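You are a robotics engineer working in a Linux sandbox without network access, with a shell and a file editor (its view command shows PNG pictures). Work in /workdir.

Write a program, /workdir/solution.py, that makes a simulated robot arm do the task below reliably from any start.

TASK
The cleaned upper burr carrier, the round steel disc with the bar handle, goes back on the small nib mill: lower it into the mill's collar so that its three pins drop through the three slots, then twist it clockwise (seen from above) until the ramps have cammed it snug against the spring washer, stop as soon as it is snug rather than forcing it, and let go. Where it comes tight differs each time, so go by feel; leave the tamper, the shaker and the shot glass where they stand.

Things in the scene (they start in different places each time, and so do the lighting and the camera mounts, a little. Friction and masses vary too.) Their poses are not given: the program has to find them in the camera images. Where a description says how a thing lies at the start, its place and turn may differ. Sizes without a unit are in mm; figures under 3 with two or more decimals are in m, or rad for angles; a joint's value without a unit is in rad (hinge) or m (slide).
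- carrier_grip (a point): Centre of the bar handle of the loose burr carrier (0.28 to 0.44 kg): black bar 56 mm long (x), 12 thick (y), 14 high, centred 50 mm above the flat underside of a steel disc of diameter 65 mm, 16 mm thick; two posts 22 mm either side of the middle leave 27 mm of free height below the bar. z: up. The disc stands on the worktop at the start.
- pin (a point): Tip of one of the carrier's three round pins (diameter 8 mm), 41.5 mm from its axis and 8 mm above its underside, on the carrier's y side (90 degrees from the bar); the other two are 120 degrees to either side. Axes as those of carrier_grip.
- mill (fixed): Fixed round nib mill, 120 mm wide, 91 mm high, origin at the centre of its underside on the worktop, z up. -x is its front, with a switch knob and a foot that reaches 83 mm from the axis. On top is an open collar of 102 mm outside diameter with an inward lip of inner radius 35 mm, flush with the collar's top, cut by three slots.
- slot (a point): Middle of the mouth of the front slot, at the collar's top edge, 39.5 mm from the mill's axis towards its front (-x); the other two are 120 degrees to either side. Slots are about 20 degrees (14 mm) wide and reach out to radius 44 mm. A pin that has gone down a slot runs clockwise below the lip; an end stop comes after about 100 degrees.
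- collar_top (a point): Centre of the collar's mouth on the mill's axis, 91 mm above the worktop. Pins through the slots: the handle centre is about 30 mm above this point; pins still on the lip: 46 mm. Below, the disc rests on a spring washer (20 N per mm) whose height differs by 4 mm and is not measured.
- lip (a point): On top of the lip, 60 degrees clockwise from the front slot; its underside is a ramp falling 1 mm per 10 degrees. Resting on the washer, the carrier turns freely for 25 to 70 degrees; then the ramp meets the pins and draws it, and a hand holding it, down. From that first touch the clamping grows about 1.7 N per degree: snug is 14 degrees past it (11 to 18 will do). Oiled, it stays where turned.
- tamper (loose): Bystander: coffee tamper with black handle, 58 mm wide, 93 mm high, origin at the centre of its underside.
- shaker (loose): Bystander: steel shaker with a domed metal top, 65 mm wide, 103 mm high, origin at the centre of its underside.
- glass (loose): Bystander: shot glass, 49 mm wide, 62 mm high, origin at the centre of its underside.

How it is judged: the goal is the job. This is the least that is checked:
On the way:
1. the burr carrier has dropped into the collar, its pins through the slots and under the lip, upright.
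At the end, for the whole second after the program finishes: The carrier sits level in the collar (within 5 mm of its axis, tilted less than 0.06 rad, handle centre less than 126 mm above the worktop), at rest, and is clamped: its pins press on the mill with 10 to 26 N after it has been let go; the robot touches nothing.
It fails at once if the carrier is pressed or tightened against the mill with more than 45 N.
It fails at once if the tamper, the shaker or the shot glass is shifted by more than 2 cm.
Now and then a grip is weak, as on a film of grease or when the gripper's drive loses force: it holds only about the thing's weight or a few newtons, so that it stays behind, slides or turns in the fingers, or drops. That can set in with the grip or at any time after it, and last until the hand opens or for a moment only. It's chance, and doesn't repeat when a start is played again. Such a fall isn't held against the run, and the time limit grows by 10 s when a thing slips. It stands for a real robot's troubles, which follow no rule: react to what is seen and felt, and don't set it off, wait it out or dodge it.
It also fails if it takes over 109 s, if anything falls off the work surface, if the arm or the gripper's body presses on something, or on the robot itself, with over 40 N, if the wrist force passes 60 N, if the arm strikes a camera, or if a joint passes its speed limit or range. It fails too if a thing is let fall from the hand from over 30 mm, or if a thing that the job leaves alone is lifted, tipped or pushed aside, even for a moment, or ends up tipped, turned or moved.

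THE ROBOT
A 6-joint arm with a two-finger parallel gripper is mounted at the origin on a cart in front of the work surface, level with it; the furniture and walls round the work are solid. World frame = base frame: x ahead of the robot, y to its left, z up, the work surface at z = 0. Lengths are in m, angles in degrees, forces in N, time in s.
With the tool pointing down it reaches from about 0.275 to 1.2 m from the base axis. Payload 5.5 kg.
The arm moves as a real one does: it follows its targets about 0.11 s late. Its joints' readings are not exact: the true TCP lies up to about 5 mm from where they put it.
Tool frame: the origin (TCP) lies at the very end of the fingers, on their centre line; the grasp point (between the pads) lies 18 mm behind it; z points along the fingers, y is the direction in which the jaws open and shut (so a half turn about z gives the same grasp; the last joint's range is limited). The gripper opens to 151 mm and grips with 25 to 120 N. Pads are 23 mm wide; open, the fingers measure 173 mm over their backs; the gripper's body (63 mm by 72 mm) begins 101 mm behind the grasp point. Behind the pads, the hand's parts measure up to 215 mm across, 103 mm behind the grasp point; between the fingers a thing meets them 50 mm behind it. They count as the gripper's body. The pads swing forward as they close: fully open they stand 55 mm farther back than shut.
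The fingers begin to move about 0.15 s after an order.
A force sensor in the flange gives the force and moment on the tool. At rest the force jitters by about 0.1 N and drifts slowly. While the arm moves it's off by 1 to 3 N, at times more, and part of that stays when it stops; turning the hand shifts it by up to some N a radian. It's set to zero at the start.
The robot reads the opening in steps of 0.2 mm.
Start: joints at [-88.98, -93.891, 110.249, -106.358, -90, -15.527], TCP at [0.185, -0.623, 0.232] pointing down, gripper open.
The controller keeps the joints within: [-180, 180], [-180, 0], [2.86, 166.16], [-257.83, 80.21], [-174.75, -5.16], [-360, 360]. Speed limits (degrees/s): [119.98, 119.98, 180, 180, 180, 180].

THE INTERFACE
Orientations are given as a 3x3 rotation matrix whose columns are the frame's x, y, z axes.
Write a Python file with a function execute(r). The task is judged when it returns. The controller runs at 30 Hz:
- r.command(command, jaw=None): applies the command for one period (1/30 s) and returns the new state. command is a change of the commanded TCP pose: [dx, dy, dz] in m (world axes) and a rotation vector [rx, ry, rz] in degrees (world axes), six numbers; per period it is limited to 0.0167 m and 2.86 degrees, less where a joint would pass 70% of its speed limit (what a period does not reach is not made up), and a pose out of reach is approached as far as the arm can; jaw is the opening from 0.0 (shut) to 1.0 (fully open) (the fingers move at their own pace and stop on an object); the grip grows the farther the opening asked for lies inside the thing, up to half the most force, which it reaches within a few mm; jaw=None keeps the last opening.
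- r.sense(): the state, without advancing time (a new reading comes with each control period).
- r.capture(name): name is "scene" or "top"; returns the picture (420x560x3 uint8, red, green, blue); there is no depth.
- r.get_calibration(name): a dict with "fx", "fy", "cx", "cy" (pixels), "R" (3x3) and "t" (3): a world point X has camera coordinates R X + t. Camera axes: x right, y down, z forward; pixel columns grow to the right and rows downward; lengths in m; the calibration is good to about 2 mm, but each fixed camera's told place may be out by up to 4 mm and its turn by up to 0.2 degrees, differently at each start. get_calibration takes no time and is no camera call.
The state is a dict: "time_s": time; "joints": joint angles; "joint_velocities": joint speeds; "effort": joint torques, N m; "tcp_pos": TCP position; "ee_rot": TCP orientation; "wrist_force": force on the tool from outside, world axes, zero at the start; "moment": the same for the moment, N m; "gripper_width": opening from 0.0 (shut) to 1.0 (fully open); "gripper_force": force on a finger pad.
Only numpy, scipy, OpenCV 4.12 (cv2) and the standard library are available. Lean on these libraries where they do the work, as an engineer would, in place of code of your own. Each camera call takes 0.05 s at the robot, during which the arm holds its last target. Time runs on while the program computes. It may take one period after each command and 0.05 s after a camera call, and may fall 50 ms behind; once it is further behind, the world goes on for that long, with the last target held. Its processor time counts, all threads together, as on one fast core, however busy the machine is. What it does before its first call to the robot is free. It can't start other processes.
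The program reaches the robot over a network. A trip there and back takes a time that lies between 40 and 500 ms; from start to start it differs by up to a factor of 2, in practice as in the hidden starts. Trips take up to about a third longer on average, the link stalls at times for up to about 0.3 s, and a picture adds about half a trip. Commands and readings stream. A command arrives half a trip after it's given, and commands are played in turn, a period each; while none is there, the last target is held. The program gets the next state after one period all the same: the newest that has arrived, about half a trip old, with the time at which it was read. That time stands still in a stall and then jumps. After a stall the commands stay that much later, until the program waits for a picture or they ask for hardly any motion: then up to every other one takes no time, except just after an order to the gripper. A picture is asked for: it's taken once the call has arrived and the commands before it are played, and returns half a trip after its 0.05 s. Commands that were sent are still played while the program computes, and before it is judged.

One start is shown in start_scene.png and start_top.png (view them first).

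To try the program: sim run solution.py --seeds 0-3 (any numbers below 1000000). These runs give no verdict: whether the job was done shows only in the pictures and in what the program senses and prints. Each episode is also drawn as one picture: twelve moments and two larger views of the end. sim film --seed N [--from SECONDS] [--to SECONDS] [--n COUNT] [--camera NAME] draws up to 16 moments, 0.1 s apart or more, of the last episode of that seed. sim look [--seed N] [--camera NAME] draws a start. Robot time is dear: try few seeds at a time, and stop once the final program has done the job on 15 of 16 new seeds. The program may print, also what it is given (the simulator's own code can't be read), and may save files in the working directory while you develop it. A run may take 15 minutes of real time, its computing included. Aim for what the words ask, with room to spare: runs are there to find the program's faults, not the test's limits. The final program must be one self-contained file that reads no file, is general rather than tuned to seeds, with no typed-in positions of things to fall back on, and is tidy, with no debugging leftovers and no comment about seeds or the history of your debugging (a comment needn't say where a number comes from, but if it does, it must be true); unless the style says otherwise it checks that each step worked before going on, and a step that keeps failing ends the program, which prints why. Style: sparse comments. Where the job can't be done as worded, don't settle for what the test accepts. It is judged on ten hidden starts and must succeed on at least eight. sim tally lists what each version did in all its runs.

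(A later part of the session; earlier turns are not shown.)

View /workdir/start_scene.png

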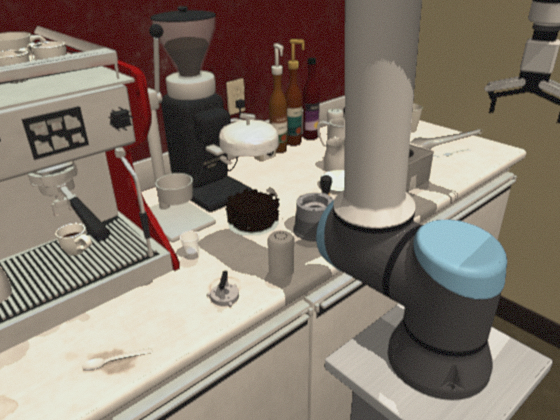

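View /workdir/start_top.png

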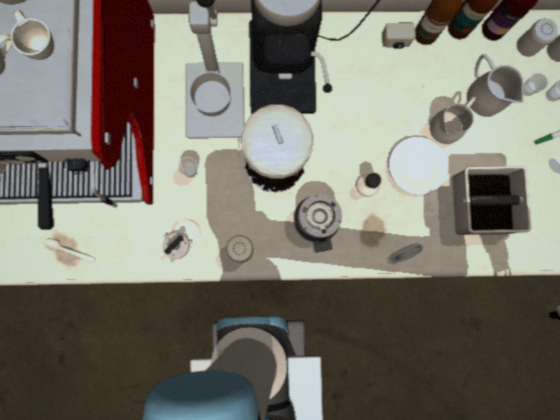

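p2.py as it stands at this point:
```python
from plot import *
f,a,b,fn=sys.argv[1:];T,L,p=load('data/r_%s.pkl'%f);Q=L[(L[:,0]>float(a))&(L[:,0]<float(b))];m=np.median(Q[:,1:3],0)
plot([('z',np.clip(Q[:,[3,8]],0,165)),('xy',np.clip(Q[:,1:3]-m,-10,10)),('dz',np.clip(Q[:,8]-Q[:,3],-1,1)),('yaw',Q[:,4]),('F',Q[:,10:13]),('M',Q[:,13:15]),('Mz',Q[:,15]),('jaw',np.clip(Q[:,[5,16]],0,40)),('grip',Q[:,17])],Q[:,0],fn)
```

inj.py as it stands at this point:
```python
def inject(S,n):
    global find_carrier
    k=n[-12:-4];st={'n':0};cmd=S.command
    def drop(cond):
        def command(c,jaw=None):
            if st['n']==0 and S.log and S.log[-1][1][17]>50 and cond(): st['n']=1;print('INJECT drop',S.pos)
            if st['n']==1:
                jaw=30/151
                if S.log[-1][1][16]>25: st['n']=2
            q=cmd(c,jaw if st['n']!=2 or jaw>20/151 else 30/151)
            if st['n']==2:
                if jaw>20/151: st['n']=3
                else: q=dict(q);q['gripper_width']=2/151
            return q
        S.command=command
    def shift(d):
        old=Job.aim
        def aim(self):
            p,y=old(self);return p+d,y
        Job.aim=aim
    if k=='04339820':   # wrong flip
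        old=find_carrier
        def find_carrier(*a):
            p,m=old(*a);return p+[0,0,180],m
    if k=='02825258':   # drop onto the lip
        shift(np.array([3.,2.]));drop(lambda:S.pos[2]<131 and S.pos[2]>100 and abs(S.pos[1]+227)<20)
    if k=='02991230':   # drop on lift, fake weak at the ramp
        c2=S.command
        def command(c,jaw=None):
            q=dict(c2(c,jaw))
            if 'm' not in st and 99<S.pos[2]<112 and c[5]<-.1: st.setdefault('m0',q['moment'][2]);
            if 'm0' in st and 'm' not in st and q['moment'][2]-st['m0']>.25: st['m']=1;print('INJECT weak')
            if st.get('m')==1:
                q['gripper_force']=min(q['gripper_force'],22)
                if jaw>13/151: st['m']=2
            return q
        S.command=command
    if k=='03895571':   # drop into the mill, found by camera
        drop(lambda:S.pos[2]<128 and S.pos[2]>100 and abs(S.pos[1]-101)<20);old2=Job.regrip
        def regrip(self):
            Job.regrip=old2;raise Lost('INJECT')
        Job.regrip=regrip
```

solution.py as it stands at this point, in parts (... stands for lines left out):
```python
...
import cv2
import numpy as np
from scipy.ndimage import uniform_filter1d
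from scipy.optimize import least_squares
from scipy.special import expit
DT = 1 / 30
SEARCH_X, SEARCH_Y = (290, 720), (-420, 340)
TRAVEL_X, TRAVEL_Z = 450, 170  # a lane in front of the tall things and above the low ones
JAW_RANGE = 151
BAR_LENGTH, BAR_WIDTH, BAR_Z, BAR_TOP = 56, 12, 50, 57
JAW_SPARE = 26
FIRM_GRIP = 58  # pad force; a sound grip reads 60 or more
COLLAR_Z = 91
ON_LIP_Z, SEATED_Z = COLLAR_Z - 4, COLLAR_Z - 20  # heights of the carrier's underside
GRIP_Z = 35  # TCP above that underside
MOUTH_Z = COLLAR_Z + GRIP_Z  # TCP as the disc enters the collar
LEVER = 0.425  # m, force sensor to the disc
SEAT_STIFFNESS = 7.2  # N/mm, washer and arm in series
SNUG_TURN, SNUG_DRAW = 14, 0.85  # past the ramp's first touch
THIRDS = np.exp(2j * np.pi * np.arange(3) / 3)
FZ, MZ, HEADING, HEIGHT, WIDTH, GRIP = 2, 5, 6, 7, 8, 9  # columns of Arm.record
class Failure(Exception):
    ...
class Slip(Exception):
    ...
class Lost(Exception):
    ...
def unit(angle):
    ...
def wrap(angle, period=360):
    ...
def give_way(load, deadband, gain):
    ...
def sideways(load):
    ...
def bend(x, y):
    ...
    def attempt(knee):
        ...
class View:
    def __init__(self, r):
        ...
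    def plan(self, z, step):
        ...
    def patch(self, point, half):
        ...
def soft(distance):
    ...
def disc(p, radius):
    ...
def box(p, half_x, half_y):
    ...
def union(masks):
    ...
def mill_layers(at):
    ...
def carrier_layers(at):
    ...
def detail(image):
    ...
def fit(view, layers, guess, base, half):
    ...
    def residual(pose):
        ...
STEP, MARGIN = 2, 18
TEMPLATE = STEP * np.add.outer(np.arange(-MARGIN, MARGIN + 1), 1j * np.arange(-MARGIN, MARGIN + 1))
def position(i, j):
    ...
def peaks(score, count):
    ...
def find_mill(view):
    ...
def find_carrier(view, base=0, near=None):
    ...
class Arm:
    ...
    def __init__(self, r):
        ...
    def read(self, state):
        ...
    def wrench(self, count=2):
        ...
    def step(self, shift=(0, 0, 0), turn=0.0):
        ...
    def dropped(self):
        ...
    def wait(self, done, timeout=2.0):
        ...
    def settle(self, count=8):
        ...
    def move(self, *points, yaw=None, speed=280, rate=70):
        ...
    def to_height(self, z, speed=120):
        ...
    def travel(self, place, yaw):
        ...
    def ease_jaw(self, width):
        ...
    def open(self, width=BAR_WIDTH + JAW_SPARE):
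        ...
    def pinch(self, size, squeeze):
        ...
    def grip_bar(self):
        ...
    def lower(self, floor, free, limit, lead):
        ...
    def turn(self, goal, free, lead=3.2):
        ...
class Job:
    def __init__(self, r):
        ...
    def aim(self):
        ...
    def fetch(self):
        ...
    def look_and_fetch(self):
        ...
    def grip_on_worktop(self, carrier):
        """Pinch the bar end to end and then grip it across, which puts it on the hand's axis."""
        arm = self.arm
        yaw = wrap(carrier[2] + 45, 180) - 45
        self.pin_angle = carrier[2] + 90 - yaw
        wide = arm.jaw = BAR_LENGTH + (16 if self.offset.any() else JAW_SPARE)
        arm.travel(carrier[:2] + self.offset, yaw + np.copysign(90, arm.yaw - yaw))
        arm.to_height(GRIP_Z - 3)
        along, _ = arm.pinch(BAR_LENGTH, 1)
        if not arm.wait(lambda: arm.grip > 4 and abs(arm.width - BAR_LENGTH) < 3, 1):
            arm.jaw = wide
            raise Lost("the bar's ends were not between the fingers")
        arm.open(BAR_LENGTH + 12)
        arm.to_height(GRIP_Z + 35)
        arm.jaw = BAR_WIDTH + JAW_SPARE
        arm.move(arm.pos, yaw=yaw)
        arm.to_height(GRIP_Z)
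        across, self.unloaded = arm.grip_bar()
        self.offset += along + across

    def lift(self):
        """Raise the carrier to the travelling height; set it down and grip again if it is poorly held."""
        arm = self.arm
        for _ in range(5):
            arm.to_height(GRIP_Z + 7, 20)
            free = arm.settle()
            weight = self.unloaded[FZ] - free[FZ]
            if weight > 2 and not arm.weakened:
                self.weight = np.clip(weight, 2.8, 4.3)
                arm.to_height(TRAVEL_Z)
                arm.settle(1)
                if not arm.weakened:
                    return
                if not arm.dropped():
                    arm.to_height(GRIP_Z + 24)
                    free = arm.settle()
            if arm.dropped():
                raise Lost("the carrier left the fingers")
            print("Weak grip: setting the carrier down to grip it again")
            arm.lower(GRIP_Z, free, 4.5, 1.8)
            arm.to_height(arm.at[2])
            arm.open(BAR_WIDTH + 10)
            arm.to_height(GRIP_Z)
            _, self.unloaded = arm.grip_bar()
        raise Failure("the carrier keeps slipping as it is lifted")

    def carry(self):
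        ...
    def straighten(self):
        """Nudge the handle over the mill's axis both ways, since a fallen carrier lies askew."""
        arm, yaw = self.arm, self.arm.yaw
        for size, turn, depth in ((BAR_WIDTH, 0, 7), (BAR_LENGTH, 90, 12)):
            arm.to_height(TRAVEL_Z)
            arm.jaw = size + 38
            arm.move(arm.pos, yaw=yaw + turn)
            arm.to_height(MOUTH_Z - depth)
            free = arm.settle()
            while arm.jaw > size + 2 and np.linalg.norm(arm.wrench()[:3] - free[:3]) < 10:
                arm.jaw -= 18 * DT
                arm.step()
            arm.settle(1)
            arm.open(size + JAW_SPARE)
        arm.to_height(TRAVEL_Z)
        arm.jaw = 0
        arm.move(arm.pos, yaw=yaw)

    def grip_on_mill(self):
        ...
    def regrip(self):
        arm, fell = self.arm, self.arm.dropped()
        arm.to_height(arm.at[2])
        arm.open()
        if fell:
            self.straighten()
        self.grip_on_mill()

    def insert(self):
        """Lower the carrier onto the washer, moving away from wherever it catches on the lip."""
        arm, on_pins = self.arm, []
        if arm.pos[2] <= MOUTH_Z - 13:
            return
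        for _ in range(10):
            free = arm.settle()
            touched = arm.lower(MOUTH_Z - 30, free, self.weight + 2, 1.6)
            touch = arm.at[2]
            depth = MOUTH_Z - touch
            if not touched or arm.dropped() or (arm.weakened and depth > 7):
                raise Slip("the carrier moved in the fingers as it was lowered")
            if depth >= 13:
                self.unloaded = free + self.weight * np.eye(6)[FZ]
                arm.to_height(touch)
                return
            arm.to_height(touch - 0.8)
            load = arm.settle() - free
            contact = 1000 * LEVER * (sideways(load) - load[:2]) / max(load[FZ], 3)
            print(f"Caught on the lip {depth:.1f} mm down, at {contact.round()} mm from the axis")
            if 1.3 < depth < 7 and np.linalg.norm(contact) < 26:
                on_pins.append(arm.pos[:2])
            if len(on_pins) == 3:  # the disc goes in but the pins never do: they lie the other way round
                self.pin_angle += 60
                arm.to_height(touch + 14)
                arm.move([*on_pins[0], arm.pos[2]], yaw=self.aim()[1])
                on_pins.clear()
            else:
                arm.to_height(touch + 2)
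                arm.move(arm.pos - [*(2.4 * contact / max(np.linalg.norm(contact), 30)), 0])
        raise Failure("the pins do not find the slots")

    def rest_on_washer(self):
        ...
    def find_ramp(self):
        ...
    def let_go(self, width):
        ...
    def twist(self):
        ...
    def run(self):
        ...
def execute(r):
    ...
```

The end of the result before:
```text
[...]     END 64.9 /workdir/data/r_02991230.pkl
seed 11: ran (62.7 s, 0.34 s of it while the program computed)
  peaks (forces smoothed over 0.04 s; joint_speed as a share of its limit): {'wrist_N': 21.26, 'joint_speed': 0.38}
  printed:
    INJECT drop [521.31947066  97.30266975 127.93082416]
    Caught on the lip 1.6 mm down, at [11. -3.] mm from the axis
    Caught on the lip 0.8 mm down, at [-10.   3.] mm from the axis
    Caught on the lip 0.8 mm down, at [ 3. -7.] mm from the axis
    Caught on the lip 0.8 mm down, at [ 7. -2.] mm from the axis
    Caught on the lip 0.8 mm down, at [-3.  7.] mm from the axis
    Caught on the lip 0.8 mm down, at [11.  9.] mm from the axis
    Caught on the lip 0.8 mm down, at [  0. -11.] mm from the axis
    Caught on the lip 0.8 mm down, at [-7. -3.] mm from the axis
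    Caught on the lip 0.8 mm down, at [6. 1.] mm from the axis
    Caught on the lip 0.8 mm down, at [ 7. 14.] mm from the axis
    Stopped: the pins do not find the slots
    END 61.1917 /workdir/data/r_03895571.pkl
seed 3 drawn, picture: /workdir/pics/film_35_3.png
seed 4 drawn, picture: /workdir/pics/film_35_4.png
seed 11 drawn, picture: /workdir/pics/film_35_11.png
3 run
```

```bash
cd /workdir; python3 - <<'E'
s=open('solution.py').read()
def rep(a,b):
    global s
    assert s.count(a)==1,a
    s=s.replace(a,b)
rep("        for _ in range(10):\n","        for attempt in range(10):\n")
rep("(arm.weakened and depth > 7)","(arm.weakened and (depth > 7 or attempt > 0))")
rep('''        arm, fell = self.arm, self.arm.dropped()
''','''        arm = self.arm
        askew = arm.dropped() or arm.pos[2] > MOUTH_Z - 7
''')
rep("        if fell:\n","        if askew:\n")
open('solution.py','w').write(s)
s=open('inj.py').read()
a=s.index("            if st['n']==1:");b=s.index("        S.command=command")
s=s[:a]+'''            if st['n']==1 and jaw>20/151: st['n']=2
            q=cmd(c,30/151 if st['n']==1 else jaw)
            if st['n']==1 and q['gripper_width']>20/151: q=dict(q);q['gripper_width']=2/151
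            return q
'''+s[b:]
open('inj.py','w').write(s)
E
cat solution.py harness.py inj.py > x.py; sim run x.py --seeds 3,11
```

```text
seed 3: ran (93.51 s, 0.82 s of it while the program computed)
  peaks (forces smoothed over 0.04 s; joint_speed as a share of its limit): {'wrist_N': 37.34, 'joint_speed': 0.38}
  printed:
    INJECT drop [ 471.50533806 -224.86974974  130.89239112]
    Trying again: the carrier moved in the fingers as it was lowered
    Unclear ramp in the twist: gripping again
    Unclear ramp in the twist: gripping again
    Snug: first touch after 44.0 degrees, stopped 14.0 past it at 0.39 N m
    END 92.0667 /workdir/data/r_02825258.pkl
seed 11: ran (83.0 s, 0.59 s of it while the program computed)
  peaks (forces smoothed over 0.04 s; joint_speed as a share of its limit): {'wrist_N': 18.07, 'joint_speed': 0.38}
  printed:
    INJECT drop [521.27407401  97.27105    127.98203193]
    Trying again: the carrier moved in the fingers as it was lowered
    Trying again: INJECT
    Snug: first touch after 47.6 degrees, stopped 14.0 past it at 0.42 N m
    END 81.5083 /workdir/data/r_03895571.pkl
seed 3 drawn, picture: /workdir/pics/film_37_3.png
seed 11 drawn, picture: /workdir/pics/film_37_11.png
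2 run
```

```bash
cd /workdir; python3 p2.py 02825258 25 95 b.png
```

View /workdir/b.png

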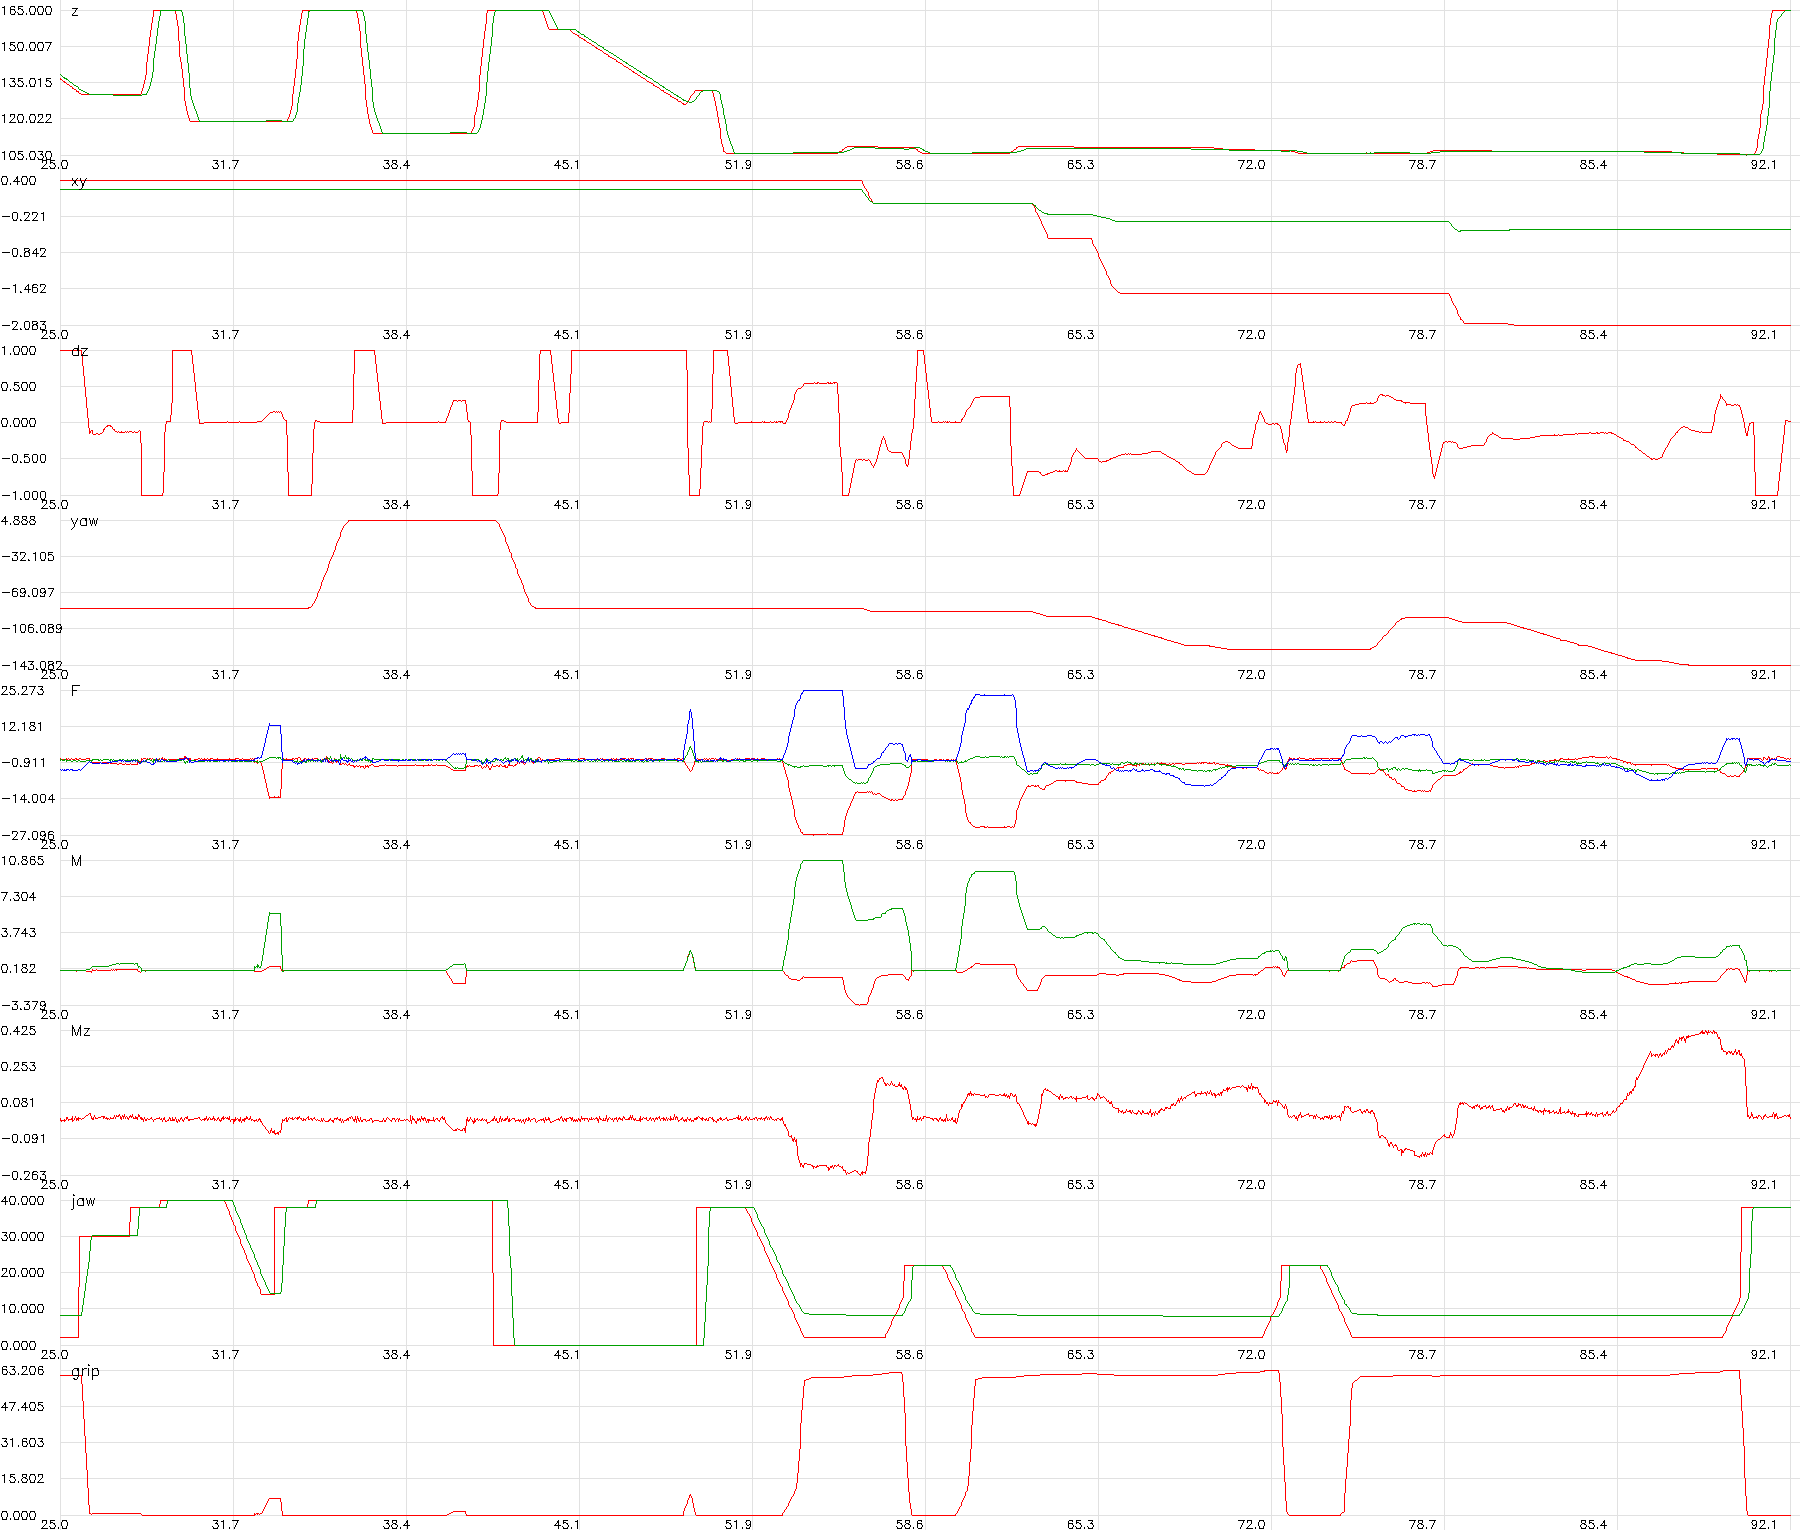

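```bash
cd /workdir; python3 - <<'E'
s=open('solution.py').read()
def rep(a,b):
    global s
    assert s.count(a)==1,a
    s=s.replace(a,b)
rep('''            arm.settle(1)
            arm.open(size + JAW_SPARE)
''','''            push = sideways(arm.settle(4) - free)
            arm.open(size + JAW_SPARE)
            force = np.linalg.norm(push)
            if force > 2.5:  # the disc is against the collar, so it is the hand that is off the axis
                arm.move(arm.pos + [*(push / force * min(1.5 + force / 6, 5)), 0])
''')
open('solution.py','w').write(s)
E
cat solution.py harness.py inj.py > x.py; sim run x.py --seeds 3; sed -n '190,500p' solution.py; awk 'length>120' solution.py
```

```text
seed 3: ran (82.9 s, 0.28 s of it while the program computed)
  peaks (forces smoothed over 0.04 s; joint_speed as a share of its limit): {'wrist_N': 18.77, 'joint_speed': 0.38}
  printed:
    INJECT drop [ 471.50533806 -224.86974974  130.81999524]
    Trying again: the carrier moved in the fingers as it was lowered
    Weak grip: closing the fingers again
    Weak grip in the twist: gripping again
    Weak grip: closing the fingers again
    Snug: first touch after 46.7 degrees, stopped 14.0 past it at 0.50 N m
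    END 81.4583 /workdir/data/r_02825258.pkl
seed 3 drawn, picture: /workdir/pics/film_38_3.png
1 run
    """Pose of the carrier if it stands upright at height base (near a given place), and the misfit."""
    plan, yaws, scores = view.plan(base + BAR_Z, STEP), np.arange(0, 180, 10), []
    for yaw in yaws:
        bar = np.float32(-box(TEMPLATE * np.exp(-1j * np.radians(yaw)), BAR_LENGTH / 2, 7))
        contrast = np.maximum(cv2.matchTemplate(plan, bar, cv2.TM_CCOEFF), 0)
        scores.append(cv2.matchTemplate(plan, bar, cv2.TM_CCOEFF_NORMED) * np.sqrt(contrast))
    scores = np.array(scores)
    if near is not None:
        x, y = position(*np.indices(scores.shape[1:]))
        scores *= np.hypot(x - near[0], y - near[1]) < 15
    return min((fit(view, carrier_layers, [x, y, yaws[scores[:, i, j].argmax()] + flip], base, 22)
                for i, j, x, y in peaks(scores.max(axis=0), 3 if near is None else 1)
                for flip in (0, 180)), key=lambda f: f[1])


# Motion

class Arm:
    """Keeps the commanded pose (tool pointing down) and a record of the readings."""

    def __init__(self, r):
        self.r, self.time, self.record = r, -1, []
        self.read(r.sense())
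        self.pos, self.yaw, self.jaw = self.at.copy(), self.heading, JAW_RANGE
        self.holding, self.weakened, self.held_width = False, False, 0

    def read(self, state):
        if state["time_s"] <= self.time:
            return
        R = state["ee_rot"]
        heading = np.degrees(np.arctan2(R[1][0], R[0][0]))
        self.heading = self.heading + wrap(heading - self.heading) if self.record else heading
        self.time, self.at = state["time_s"], 1000 * np.array(state["tcp_pos"])
        self.width, self.grip = JAW_RANGE * state["gripper_width"], state["gripper_force"]
        self.record.append([*state["wrist_force"], *state["moment"], self.heading, self.at[2], self.width, self.grip])

    def wrench(self, count=2):
        return np.mean(self.record[-count:], axis=0)[:6]

    def step(self, shift=(0, 0, 0), turn=0.0):
        self.pos, self.yaw = self.pos + shift, self.yaw + turn
        self.read(self.r.command([*np.divide(shift, 1000), 0, 0, turn], self.jaw / JAW_RANGE))
        if self.holding:  # the opening changes as the bar slides along the pads
            self.weakened |= self.grip < FIRM_GRIP or abs(self.width - self.held_width) > 0.6

    def dropped(self):
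        return self.holding and self.width < 4

    def wait(self, done, timeout=2.0):
        end = self.time + timeout
        while not done() and self.time < end:
            self.step()
        return done()

    def settle(self, count=8):
        """Come to rest and return the wrench; a picture returns only after all commands are played."""
        self.r.capture("top")
        end = len(self.record) + count + 5
        self.wait(lambda: len(self.record) >= end, 5)
        return self.wrench(count)

    def move(self, *points, yaw=None, speed=280, rate=70):
        path = np.array([self.pos, *points], float)
        turn = 0 if yaw is None else yaw - self.yaw
        along = np.r_[0, np.cumsum(np.linalg.norm(np.diff(path, axis=0), axis=1) + 1e-6)]
        count = int(max(along[-1] / speed, abs(turn) / rate) / DT) + 2
        share = np.r_[np.zeros(6), np.linspace(0, 1, count), np.ones(6)]
        poses = np.column_stack([np.interp(share * along[-1], along, axis) for axis in path.T] + [share * turn])
        for change in np.diff(uniform_filter1d(poses, 11, axis=0, mode="nearest"), axis=0):
            self.step(change[:3], change[3])

    def to_height(self, z, speed=120):
        self.move([*self.pos[:2], z], speed=speed)

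    def travel(self, place, yaw):
        self.to_height(TRAVEL_Z)
        via = [[min(x, TRAVEL_X), y, TRAVEL_Z] for x, y in (self.pos[:2], place)]
        self.move(*via, [*place, TRAVEL_Z], yaw=yaw)

    def ease_jaw(self, width):
        for self.jaw in np.linspace(self.jaw, width, int(abs(width - self.jaw) / (16 * DT)) + 2):
            self.step()

    def open(self, width=BAR_WIDTH + JAW_SPARE):
        if self.holding:
            self.ease_jaw(BAR_WIDTH + 1)
        self.holding, self.weakened, self.jaw = False, False, width
        if not self.wait(lambda: abs(self.width - width) < 2, 4):
            raise Failure("the fingers do not open")

    def pinch(self, size, squeeze):
        """Close slowly on a thing, which slides to the middle.

        Returns where it stood from the TCP, and the wrench on the empty hand.
        """
        empty, first = self.settle(), len(self.record) - 1
        self.ease_jaw(size - squeeze)
        self.wait(lambda: self.width < size + 0.5)
        rows, side = np.array(self.record[first:]), unit(self.yaw - 90)
        push = sideways(rows[:, :6] - empty) @ side
        touching = np.flatnonzero(((rows[:, GRIP] > 0.15) | (abs(push) > 0.25)) & (rows[:, WIDTH] > size + 0.5))
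        if not len(touching):
            return np.zeros(2), empty
        k = max(touching[0], 1)
        return side * np.sign(push[touching].sum()) * (rows[k - 1:k + 1, WIDTH].mean() - size) / 2, empty

    def grip_bar(self):
        """Like pinch, but ends in a firm grip."""
        found, empty = self.pinch(BAR_WIDTH, BAR_WIDTH - 2)
        for _ in range(6):
            self.settle(4)
            if self.width < 4:
                raise Lost("the fingers closed on nothing")
            if self.grip > FIRM_GRIP:
                self.holding, self.held_width = True, self.width
                return found, empty
            print("Weak grip: closing the fingers again")
            self.open(BAR_WIDTH + 6)
            self.ease_jaw(2)
        raise Failure("the grip stays weak")

    # In the two guarded moves the target never leads the last reading by more than lead,
    # which bounds the force whatever the link's delay.
    def lower(self, floor, free, limit, lead):
        """Go down, giving way sideways, until the load passes the limit; False if it does not."""
        while self.at[2] > floor and not self.dropped():
            load = self.wrench() - free
            if load[FZ] > limit or np.hypot(*load[:2]) > 15:
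                return True
            down = np.clip(self.pos[2] - self.at[2] + lead, 0, 4 * lead * DT)
            self.step([*give_way(sideways(load), 0.7, 0.5), -down], give_way(load[MZ], 0.05, 10))
        return False

    def turn(self, goal, free, lead=3.2):
        """Turn clockwise until something draws the hand down or resists; False if nothing does."""
        first = len(self.record) - 6
        while self.yaw > goal and not self.weakened:
            while self.record[first + 5][HEADING] > self.heading + 12:
                first += 1
            change = np.mean(self.record[-2:], axis=0) - np.mean(self.record[first:first + 6], axis=0)
            if change[HEIGHT] < -0.2 or change[MZ] > 0.28 or change[FZ] < -9:
                return True
            self.step([*give_way(sideways(self.wrench() - free), 3, 0.4), 0],
                      -np.clip(self.yaw - self.heading + lead, 0, 2.5 * lead * DT))
        return False


# The job

class Job:
    def __init__(self, r):
        self.r, self.arm = r, Arm(r)
        self.home = self.arm.pos[:2].copy()
        self.view = View(r)
        self.mill = find_mill(self.view)
        self.offset = np.zeros(2)  # from where the camera sees a thing to where the hand finds it
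        self.pin_angle = None  # of a pin, from the hand's x axis
        self.slot_yaw = None  # of the hand, with the pins over the slots
        self.weight = None
        self.unloaded = None  # wrench read when the hand neither lifts nor pushes

    def aim(self):
        """Where the hand has to be for the pins to meet the slots."""
        self.slot_yaw = self.arm.yaw + wrap(self.mill[2] + 180 - self.pin_angle - self.arm.yaw, 120)
        return self.mill[:2] + self.offset, self.slot_yaw

    def fetch(self):
        carrier, misfit = find_carrier(self.view)
        if misfit < 0.65 and np.linalg.norm(carrier[:2] - self.mill[:2]) > 80:
            self.grip_on_worktop(carrier)
            self.lift()
            self.carry()
            return
        carrier, misfit = find_carrier(self.view, (ON_LIP_Z + SEATED_Z) / 2, self.mill)
        if self.slot_yaw is None or misfit > 0.8:
            raise Failure("the carrier is not to be seen standing upright")
        self.arm.travel(self.mill[:2] + self.offset, self.arm.yaw + wrap(carrier[2] - self.arm.yaw, 180))
        self.straighten()
        self.grip_on_mill()

    def look_and_fetch(self):
        self.arm.open(max(self.arm.jaw, BAR_WIDTH + JAW_SPARE))
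        self.arm.travel(self.home, self.arm.yaw)
        self.view = View(self.r)
        self.fetch()

    def grip_on_worktop(self, carrier):
        """Pinch the bar end to end and then grip it across, which puts it on the hand's axis."""
        arm = self.arm
        yaw = wrap(carrier[2] + 45, 180) - 45
        self.pin_angle = carrier[2] + 90 - yaw
        wide = arm.jaw = BAR_LENGTH + (16 if self.offset.any() else JAW_SPARE)
        arm.travel(carrier[:2] + self.offset, yaw + np.copysign(90, arm.yaw - yaw))
        arm.to_height(GRIP_Z - 3)
        along, _ = arm.pinch(BAR_LENGTH, 1)
        if not arm.wait(lambda: arm.grip > 4 and abs(arm.width - BAR_LENGTH) < 3, 1):
            arm.jaw = wide
            raise Lost("the bar's ends were not between the fingers")
        arm.open(BAR_LENGTH + 12)
        arm.to_height(GRIP_Z + 35)
        arm.jaw = BAR_WIDTH + JAW_SPARE
        arm.move(arm.pos, yaw=yaw)
        arm.to_height(GRIP_Z)
        across, self.unloaded = arm.grip_bar()
        self.offset += along + across

    def lift(self):
        """Raise the carrier to the travelling height; set it down and grip again if it is poorly held."""
        arm = self.arm
        for _ in range(5):
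            arm.to_height(GRIP_Z + 7, 20)
            free = arm.settle()
            weight = self.unloaded[FZ] - free[FZ]
            if weight > 2 and not arm.weakened:
                self.weight = np.clip(weight, 2.8, 4.3)
                arm.to_height(TRAVEL_Z)
                arm.settle(1)
                if not arm.weakened:
                    return
                if not arm.dropped():
                    arm.to_height(GRIP_Z + 24)
                    free = arm.settle()
            if arm.dropped():
                raise Lost("the carrier left the fingers")
            print("Weak grip: setting the carrier down to grip it again")
            arm.lower(GRIP_Z, free, 4.5, 1.8)
            arm.to_height(arm.at[2])
            arm.open(BAR_WIDTH + 10)
            arm.to_height(GRIP_Z)
            _, self.unloaded = arm.grip_bar()
        raise Failure("the carrier keeps slipping as it is lifted")

    def carry(self):
        """Bring it over the collar, feeling the way down in case it has slid along the fingers."""
        arm = self.arm
        arm.travel(*self.aim())
        arm.to_height(MOUTH_Z + 21)
        free = arm.settle()
        if arm.dropped():
            raise Lost("the carrier fell on the way")
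        if arm.lower(MOUTH_Z + 6, free, self.weight + 2, 2.0) or arm.dropped():
            raise Slip("the carrier slid down the fingers")

    def straighten(self):
        """Nudge the handle over the mill's axis both ways, since a fallen carrier lies askew."""
        arm, yaw = self.arm, self.arm.yaw
        for size, turn, depth in ((BAR_WIDTH, 0, 7), (BAR_LENGTH, 90, 12)):
            arm.to_height(TRAVEL_Z)
            arm.jaw = size + 38
            arm.move(arm.pos, yaw=yaw + turn)
            arm.to_height(MOUTH_Z - depth)
            free = arm.settle()
            while arm.jaw > size + 2 and np.linalg.norm(arm.wrench()[:3] - free[:3]) < 10:
                arm.jaw -= 18 * DT
                arm.step()
            push = sideways(arm.settle(4) - free)
            arm.open(size + JAW_SPARE)
            force = np.linalg.norm(push)
            if force > 2.5:  # the disc is against the collar, so it is the hand that is off the axis
                arm.move(arm.pos + [*(push / force * min(1.5 + force / 6, 5)), 0])
        arm.to_height(TRAVEL_Z)
        arm.jaw = 0
        arm.move(arm.pos, yaw=yaw)

    def grip_on_mill(self):
        """Feel for the top of the bar and grip it; lift the carrier clear unless it is seated."""
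        arm = self.arm
        place, yaw = arm.pos[:2], arm.yaw
        arm.to_height(COLLAR_Z + BAR_TOP + 9)
        arm.jaw = 0
        arm.wait(lambda: arm.width < 1)
        if not arm.lower(SEATED_Z + BAR_TOP - 9, arm.settle(), 3, 2.0):
            arm.to_height(TRAVEL_Z)
            raise Lost("the handle is not over the mill's axis")
        top = arm.at[2]
        arm.move([*place, top + 4], yaw=yaw)
        arm.open()
        arm.to_height(top - BAR_TOP + GRIP_Z)
        _, self.unloaded = arm.grip_bar()
        if arm.pos[2] > MOUTH_Z - 13:
            arm.to_height(MOUTH_Z + 12, 20)
            if np.linalg.norm(sideways(arm.settle() - self.unloaded)) > 2:
                raise Failure("the carrier is wedged in the collar")
            place, yaw = self.aim()
            arm.move([*place, arm.pos[2]], yaw=yaw)

    def regrip(self):
        arm = self.arm
        askew = arm.dropped() or arm.pos[2] > MOUTH_Z - 7
        arm.to_height(arm.at[2])
        arm.open()
        if askew:
            self.straighten()
        self.grip_on_mill()

    def insert(self):
        """Lower the carrier onto the washer, moving away from wherever it catches on the lip."""
        arm, on_pins = self.arm, []
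        if arm.pos[2] <= MOUTH_Z - 13:
            return
        for attempt in range(10):
            free = arm.settle()
            touched = arm.lower(MOUTH_Z - 30, free, self.weight + 2, 1.6)
            touch = arm.at[2]
            depth = MOUTH_Z - touch
            if not touched or arm.dropped() or (arm.weakened and (depth > 7 or attempt > 0)):
                raise Slip("the carrier moved in the fingers as it was lowered")
            if depth >= 13:
                self.unloaded = free + self.weight * np.eye(6)[FZ]
                arm.to_height(touch)
                return
```

```bash
cd /workdir; sim run solution.py --seeds 100-105
```

```text
seed 100: ran (48.33 s, 0.5 s of it while the program computed)
  peaks (forces smoothed over 0.04 s; joint_speed as a share of its limit): {'wrist_N': 15.13, 'joint_speed': 0.38}
  printed:
    Snug: first touch after 56.9 degrees, stopped 14.0 past it at 0.52 N m
seed 101: ran (50.53 s, 0.49 s of it while the program computed)
  peaks (forces smoothed over 0.04 s; joint_speed as a share of its limit): {'wrist_N': 16.29, 'joint_speed': 0.38}
  printed:
    Snug: first touch after 40.4 degrees, stopped 14.0 past it at 0.51 N m
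seed 102: ran (50.74 s, 0.33 s of it while the program computed)
  peaks (forces smoothed over 0.04 s; joint_speed as a share of its limit): {'wrist_N': 14.32, 'joint_speed': 0.38}
  printed:
    Weak grip: closing the fingers again
    Snug: first touch after 54.7 degrees, stopped 14.0 past it at 0.48 N m
seed 103: ran (50.58 s, 0.47 s of it while the program computed)
  peaks (forces smoothed over 0.04 s; joint_speed as a share of its limit): {'wrist_N': 14.32, 'joint_speed': 0.38}
  printed:
    Snug: first touch after 37.9 degrees, stopped 14.0 past it at 0.46 N m
seed 104: ran (51.16 s, 0.47 s of it while the program computed)
  peaks (forces smoothed over 0.04 s; joint_speed as a share of its limit): {'wrist_N': 15.35, 'joint_speed': 0.38}
  printed:
    Caught on the lip -0.4 mm down, at [-31. -23.] mm from the axis
    Snug: first touch after 46.1 degrees, stopped 14.0 past it at 0.47 N m
seed 105: ran (47.78 s, 0.49 s of it while the program computed)
  peaks (forces smoothed over 0.04 s; joint_speed as a share of its limit): {'wrist_N': 16.33, 'joint_speed': 0.38}
  printed:
    Snug: first touch after 37.7 degrees, stopped 14.0 past it at 0.58 N m
seed 100 drawn, picture: /workdir/pics/film_44_100.png
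seed 101 drawn, picture: /workdir/pics/film_44_101.png
seed 102 drawn, picture: /workdir/pics/film_44_102.png
seed 103 drawn, picture: /workdir/pics/film_44_103.png
seed 104 drawn, picture: /workdir/pics/film_44_104.png
seed 105 drawn, picture: /workdir/pics/film_44_105.png
6 run
```

View /workdir/pics/film_44_102.png

```bash
cd /workdir; sim run solution.py --seeds 106-115
```

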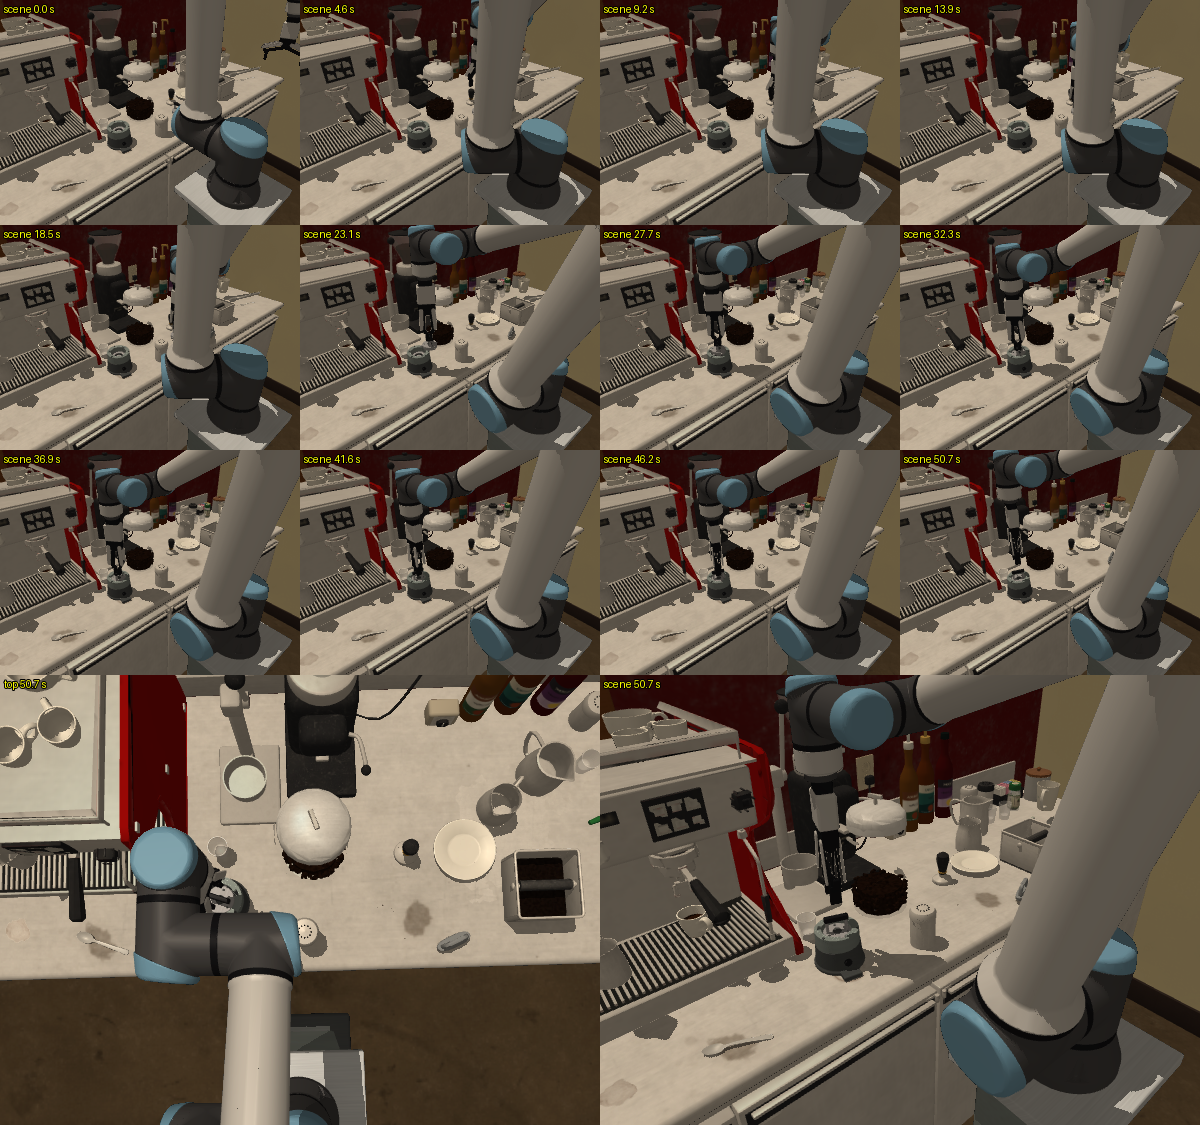

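```text
seed 106: ran (53.77 s, 0.35 s of it while the program computed)
  peaks (forces smoothed over 0.04 s; joint_speed as a share of its limit): {'wrist_N': 15.65, 'joint_speed': 0.38}
  printed:
    Snug: first touch after 67.2 degrees, stopped 14.0 past it at 0.51 N m
seed 107: ran (50.67 s, 0.44 s of it while the program computed)
  peaks (forces smoothed over 0.04 s; joint_speed as a share of its limit): {'wrist_N': 16.75, 'joint_speed': 0.38}
  printed:
    Snug: first touch after 61.1 degrees, stopped 14.0 past it at 0.66 N m
seed 108: ran (49.8 s, 0.51 s of it while the program computed)
  peaks (forces smoothed over 0.04 s; joint_speed as a share of its limit): {'wrist_N': 16.01, 'joint_speed': 0.4}
  printed:
    Snug: first touch after 46.6 degrees, stopped 14.0 past it at 0.54 N m
seed 109: ran (58.38 s, 0.4 s of it while the program computed)
  peaks (forces smoothed over 0.04 s; joint_speed as a share of its limit): {'wrist_N': 17.51, 'joint_speed': 0.43}
  printed:
    Weak grip: closing the fingers again
    Caught on the lip -0.4 mm down, at [38. 12.] mm from the axis
    Snug: first touch after 46.9 degrees, stopped 14.0 past it at 0.48 N m
seed 110: ran (59.72 s, 0.91 s of it while the program computed)
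  peaks (forces smoothed over 0.04 s; joint_speed as a share of its limit): {'wrist_N': 25.04, 'joint_speed': 0.39}
  printed:
    Caught on the lip 1.1 mm down, at [-67.  -9.] mm from the axis
    Caught on the lip -0.5 mm down, at [13. 24.] mm from the axis
    Caught on the lip -0.3 mm down, at [19. 10.] mm from the axis
    Snug: first touch after 58.2 degrees, stopped 14.0 past it at 0.46 N m
seed 111: ran (47.68 s, 0.39 s of it while the program computed)
  peaks (forces smoothed over 0.04 s; joint_speed as a share of its limit): {'wrist_N': 14.99, 'joint_speed': 0.38}
  printed:
    Snug: first touch after 38.8 degrees, stopped 14.0 past it at 0.46 N m
seed 112: ran (50.5 s, 0.67 s of it while the program computed)
  peaks (forces smoothed over 0.04 s; joint_speed as a share of its limit): {'wrist_N': 15.0, 'joint_speed': 0.42}
  printed:
    Snug: first touch after 34.2 degrees, stopped 14.0 past it at 0.55 N m
seed 113: ran (50.66 s, 0.38 s of it while the program computed)
  peaks (forces smoothed over 0.04 s; joint_speed as a share of its limit): {'wrist_N': 13.25, 'joint_speed': 0.38}
  printed:
    Snug: first touch after 43.1 degrees, stopped 14.0 past it at 0.51 N m
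seed 114: ran (55.2 s, 0.79 s of it while the program computed)
  peaks (forces smoothed over 0.04 s; joint_speed as a share of its limit): {'wrist_N': 14.96, 'joint_speed': 0.38}
  printed:
    Snug: first touch after 70.0 degrees, stopped 14.0 past it at 0.49 N m
seed 115: ran (53.54 s, 0.49 s of it while the program computed)
  peaks (forces smoothed over 0.04 s; joint_speed as a share of its limit): {'wrist_N': 14.8, 'joint_speed': 0.38}
  printed:
    Snug: first touch after 63.0 degrees, stopped 14.0 past it at 0.56 N m
seed 106 drawn, picture: /workdir/pics/film_54_106.png
seed 107 drawn, picture: /workdir/pics/film_54_107.png
seed 108 drawn, picture: /workdir/pics/film_54_108.png
seed 109 drawn, picture: /workdir/pics/film_54_109.png
seed 110 drawn, picture: /workdir/pics/film_54_110.png
seed 111 drawn, picture: /workdir/pics/film_54_111.png
seed 112 drawn, picture: /workdir/pics/film_54_112.png
seed 113 drawn, picture: /workdir/pics/film_54_113.png
seed 114 drawn, picture: /workdir/pics/film_54_114.png
seed 115 drawn, picture: /workdir/pics/film_54_115.png
10 run
```

```bash
cd /workdir; sim look --seed 100 --camera top; for s in $(seq 101 115); do sim look --seed $s --camera top >/dev/null; done; ls -t pics | head -3; python3 - <<'E'
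import cv2,glob,numpy as np,os
looks=sorted([f for f in glob.glob('pics/*') if 'film' not in f and 'part' not in f],key=os.path.getmtime)[-16:]
print(looks[:2],cv2.imread(looks[0]).shape)
T=[]
for s,l in zip(range(100,116),looks):
    f=cv2.imread(glob.glob('pics/film_*_%d.png'%s)[0]);a=cv2.resize(cv2.imread(l),(600,450))
    e=f[675:,:600];c=np.s_[140:300,160:440]
    t=cv2.hconcat([a[c],e[c],f[675:,600:][160:320,180:460]]);cv2.putText(t,str(s),(2,14),0,.5,(0,255,0),2);T.append(t)
cv2.imwrite('a.png',cv2.resize(cv2.vconcat([cv2.hconcat(T[i:i+2]) for i in range(0,16,2)]),None,fx=1.18,fy=1.18))
E
sim tally | tail -8
```

View /workdir/a.png

```text
picture: /workdir/pics/look_1.png
look_16.png
look_15.png
look_14.png
['pics/look_1.png', 'pics/look_2.png'] (420, 560, 3)
version 6, x.py: 3 runs, on seeds 5-7; peak wrist force 32 N, highest fall 0 mm, largest shift of a thing to be left alone 0 mm
version 7, x.py: 2 runs, on seeds 8-9; peak wrist force 67 N, highest fall 15 mm, largest shift of a thing to be left alone 0 mm
version 8, x.py: 1 runs, on seeds 9; peak wrist force 21 N, highest fall 0 mm, largest shift of a thing to be left alone 0 mm
version 9, x.py: 4 runs, on seeds 3-4,10-11; peak wrist force 60 N, highest fall 6 mm, largest shift of a thing to be left alone 0 mm
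version 10, x.py: 3 runs, on seeds 3-4,11; peak wrist force 24 N, highest fall 8 mm, largest shift of a thing to be left alone 0 mm
version 11, x.py: 2 runs, on seeds 3,11; peak wrist force 37 N, highest fall 9 mm, largest shift of a thing to be left alone 0 mm
version 12, x.py: 1 runs, on seeds 3; peak wrist force 19 N, highest fall 5 mm, largest shift of a thing to be left alone 0 mm
version 13, solution.py as it stands: 16 runs, on seeds 100-115; peak wrist force 25 N, highest fall 0 mm, largest shift of a thing to be left alone 0 mm
```

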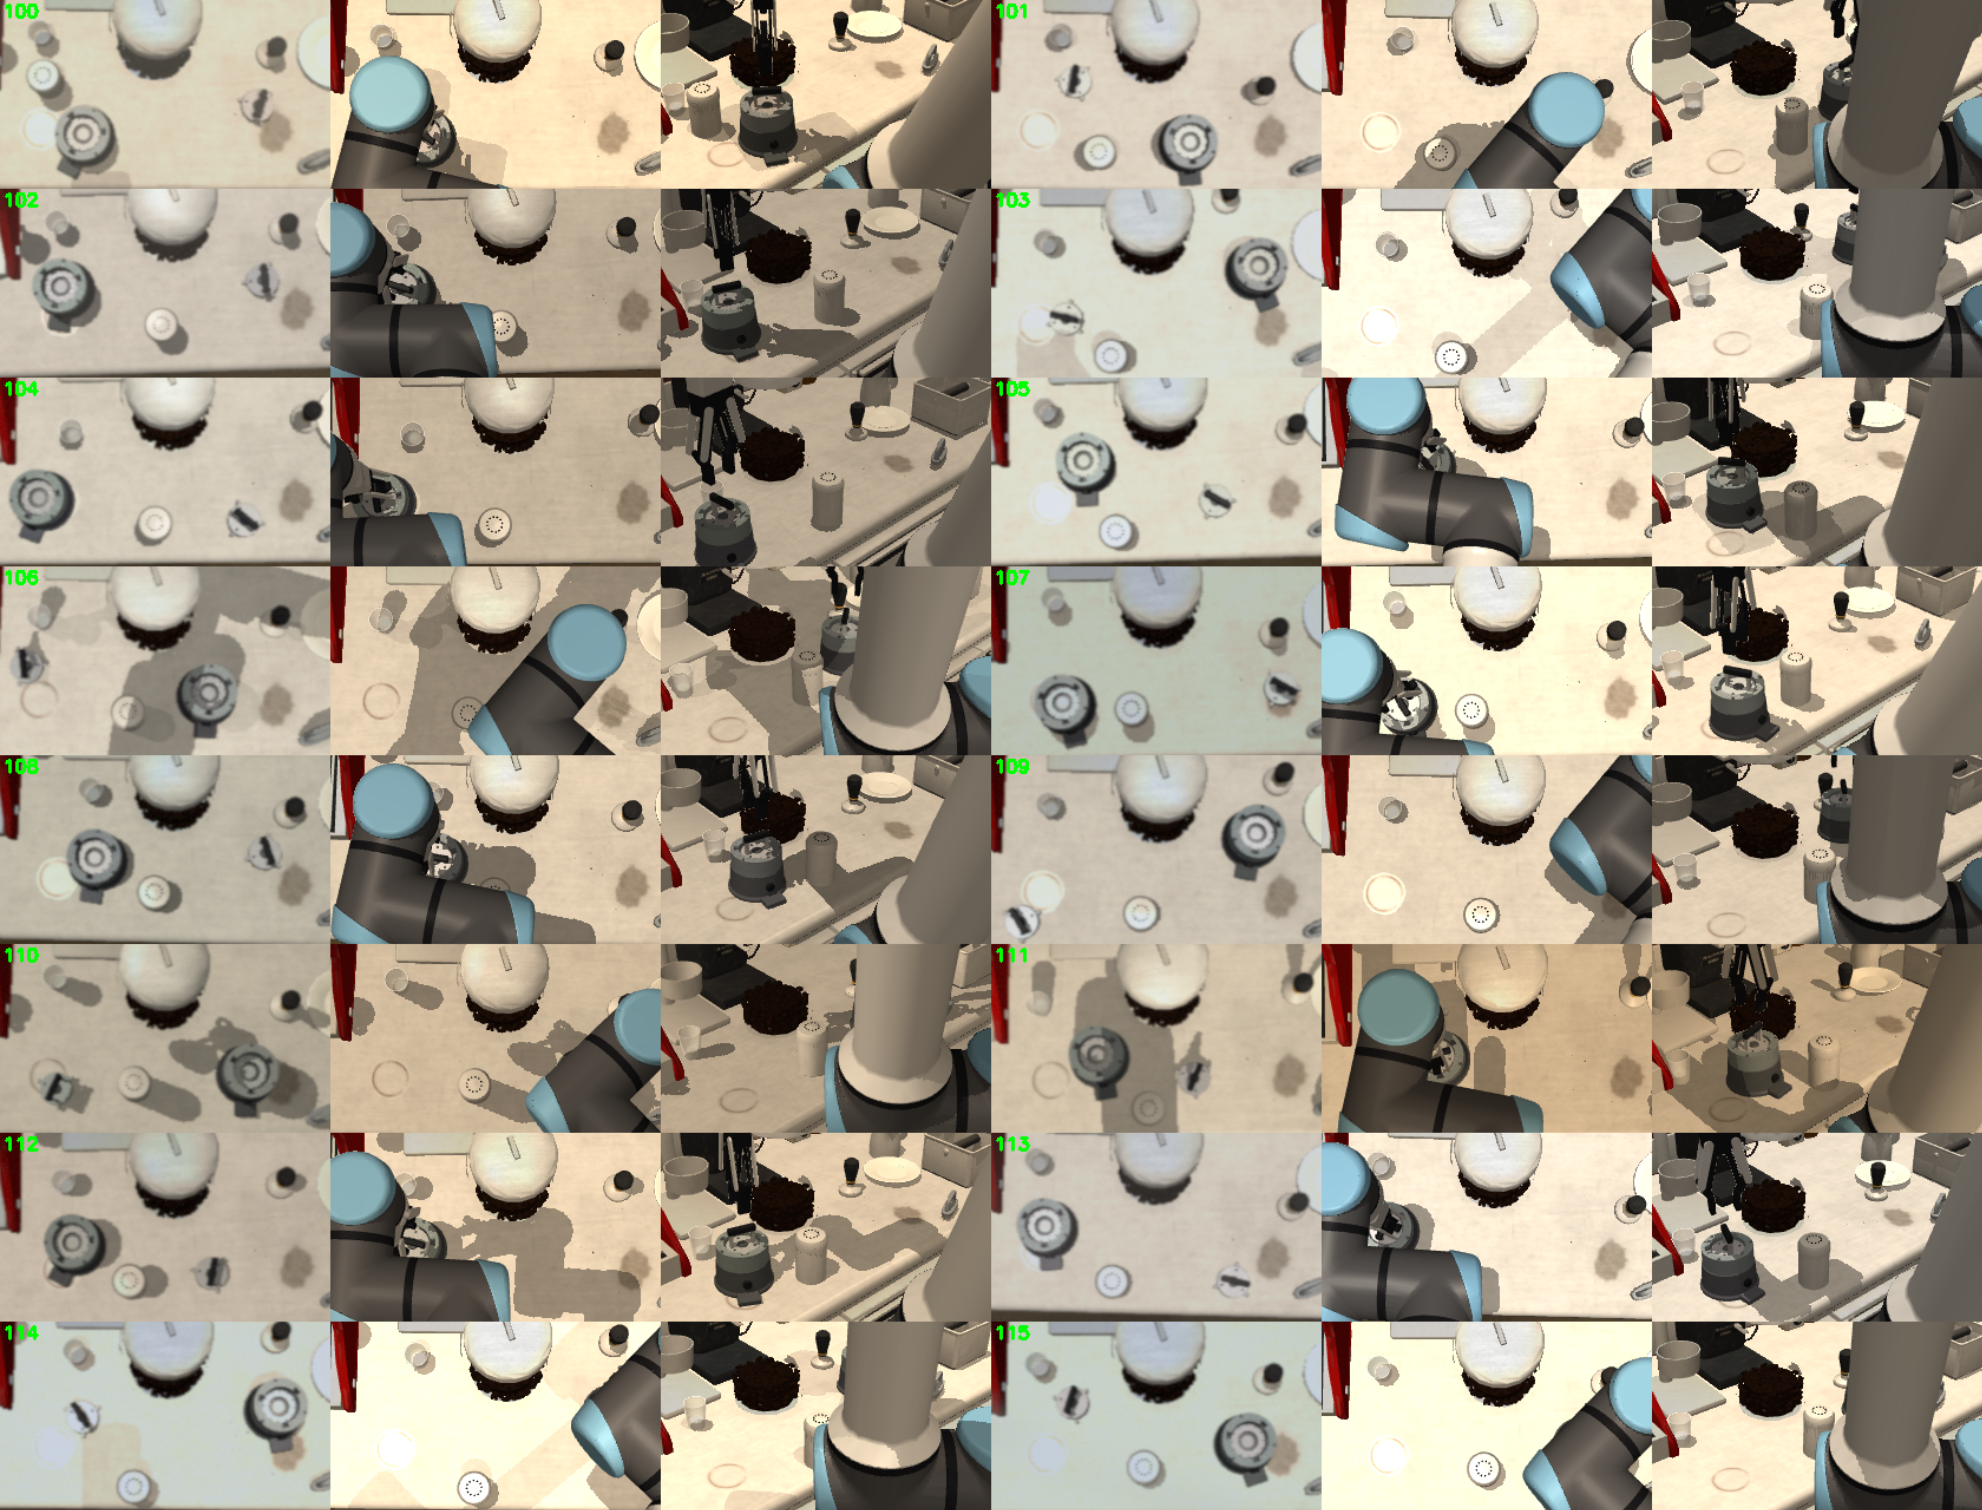

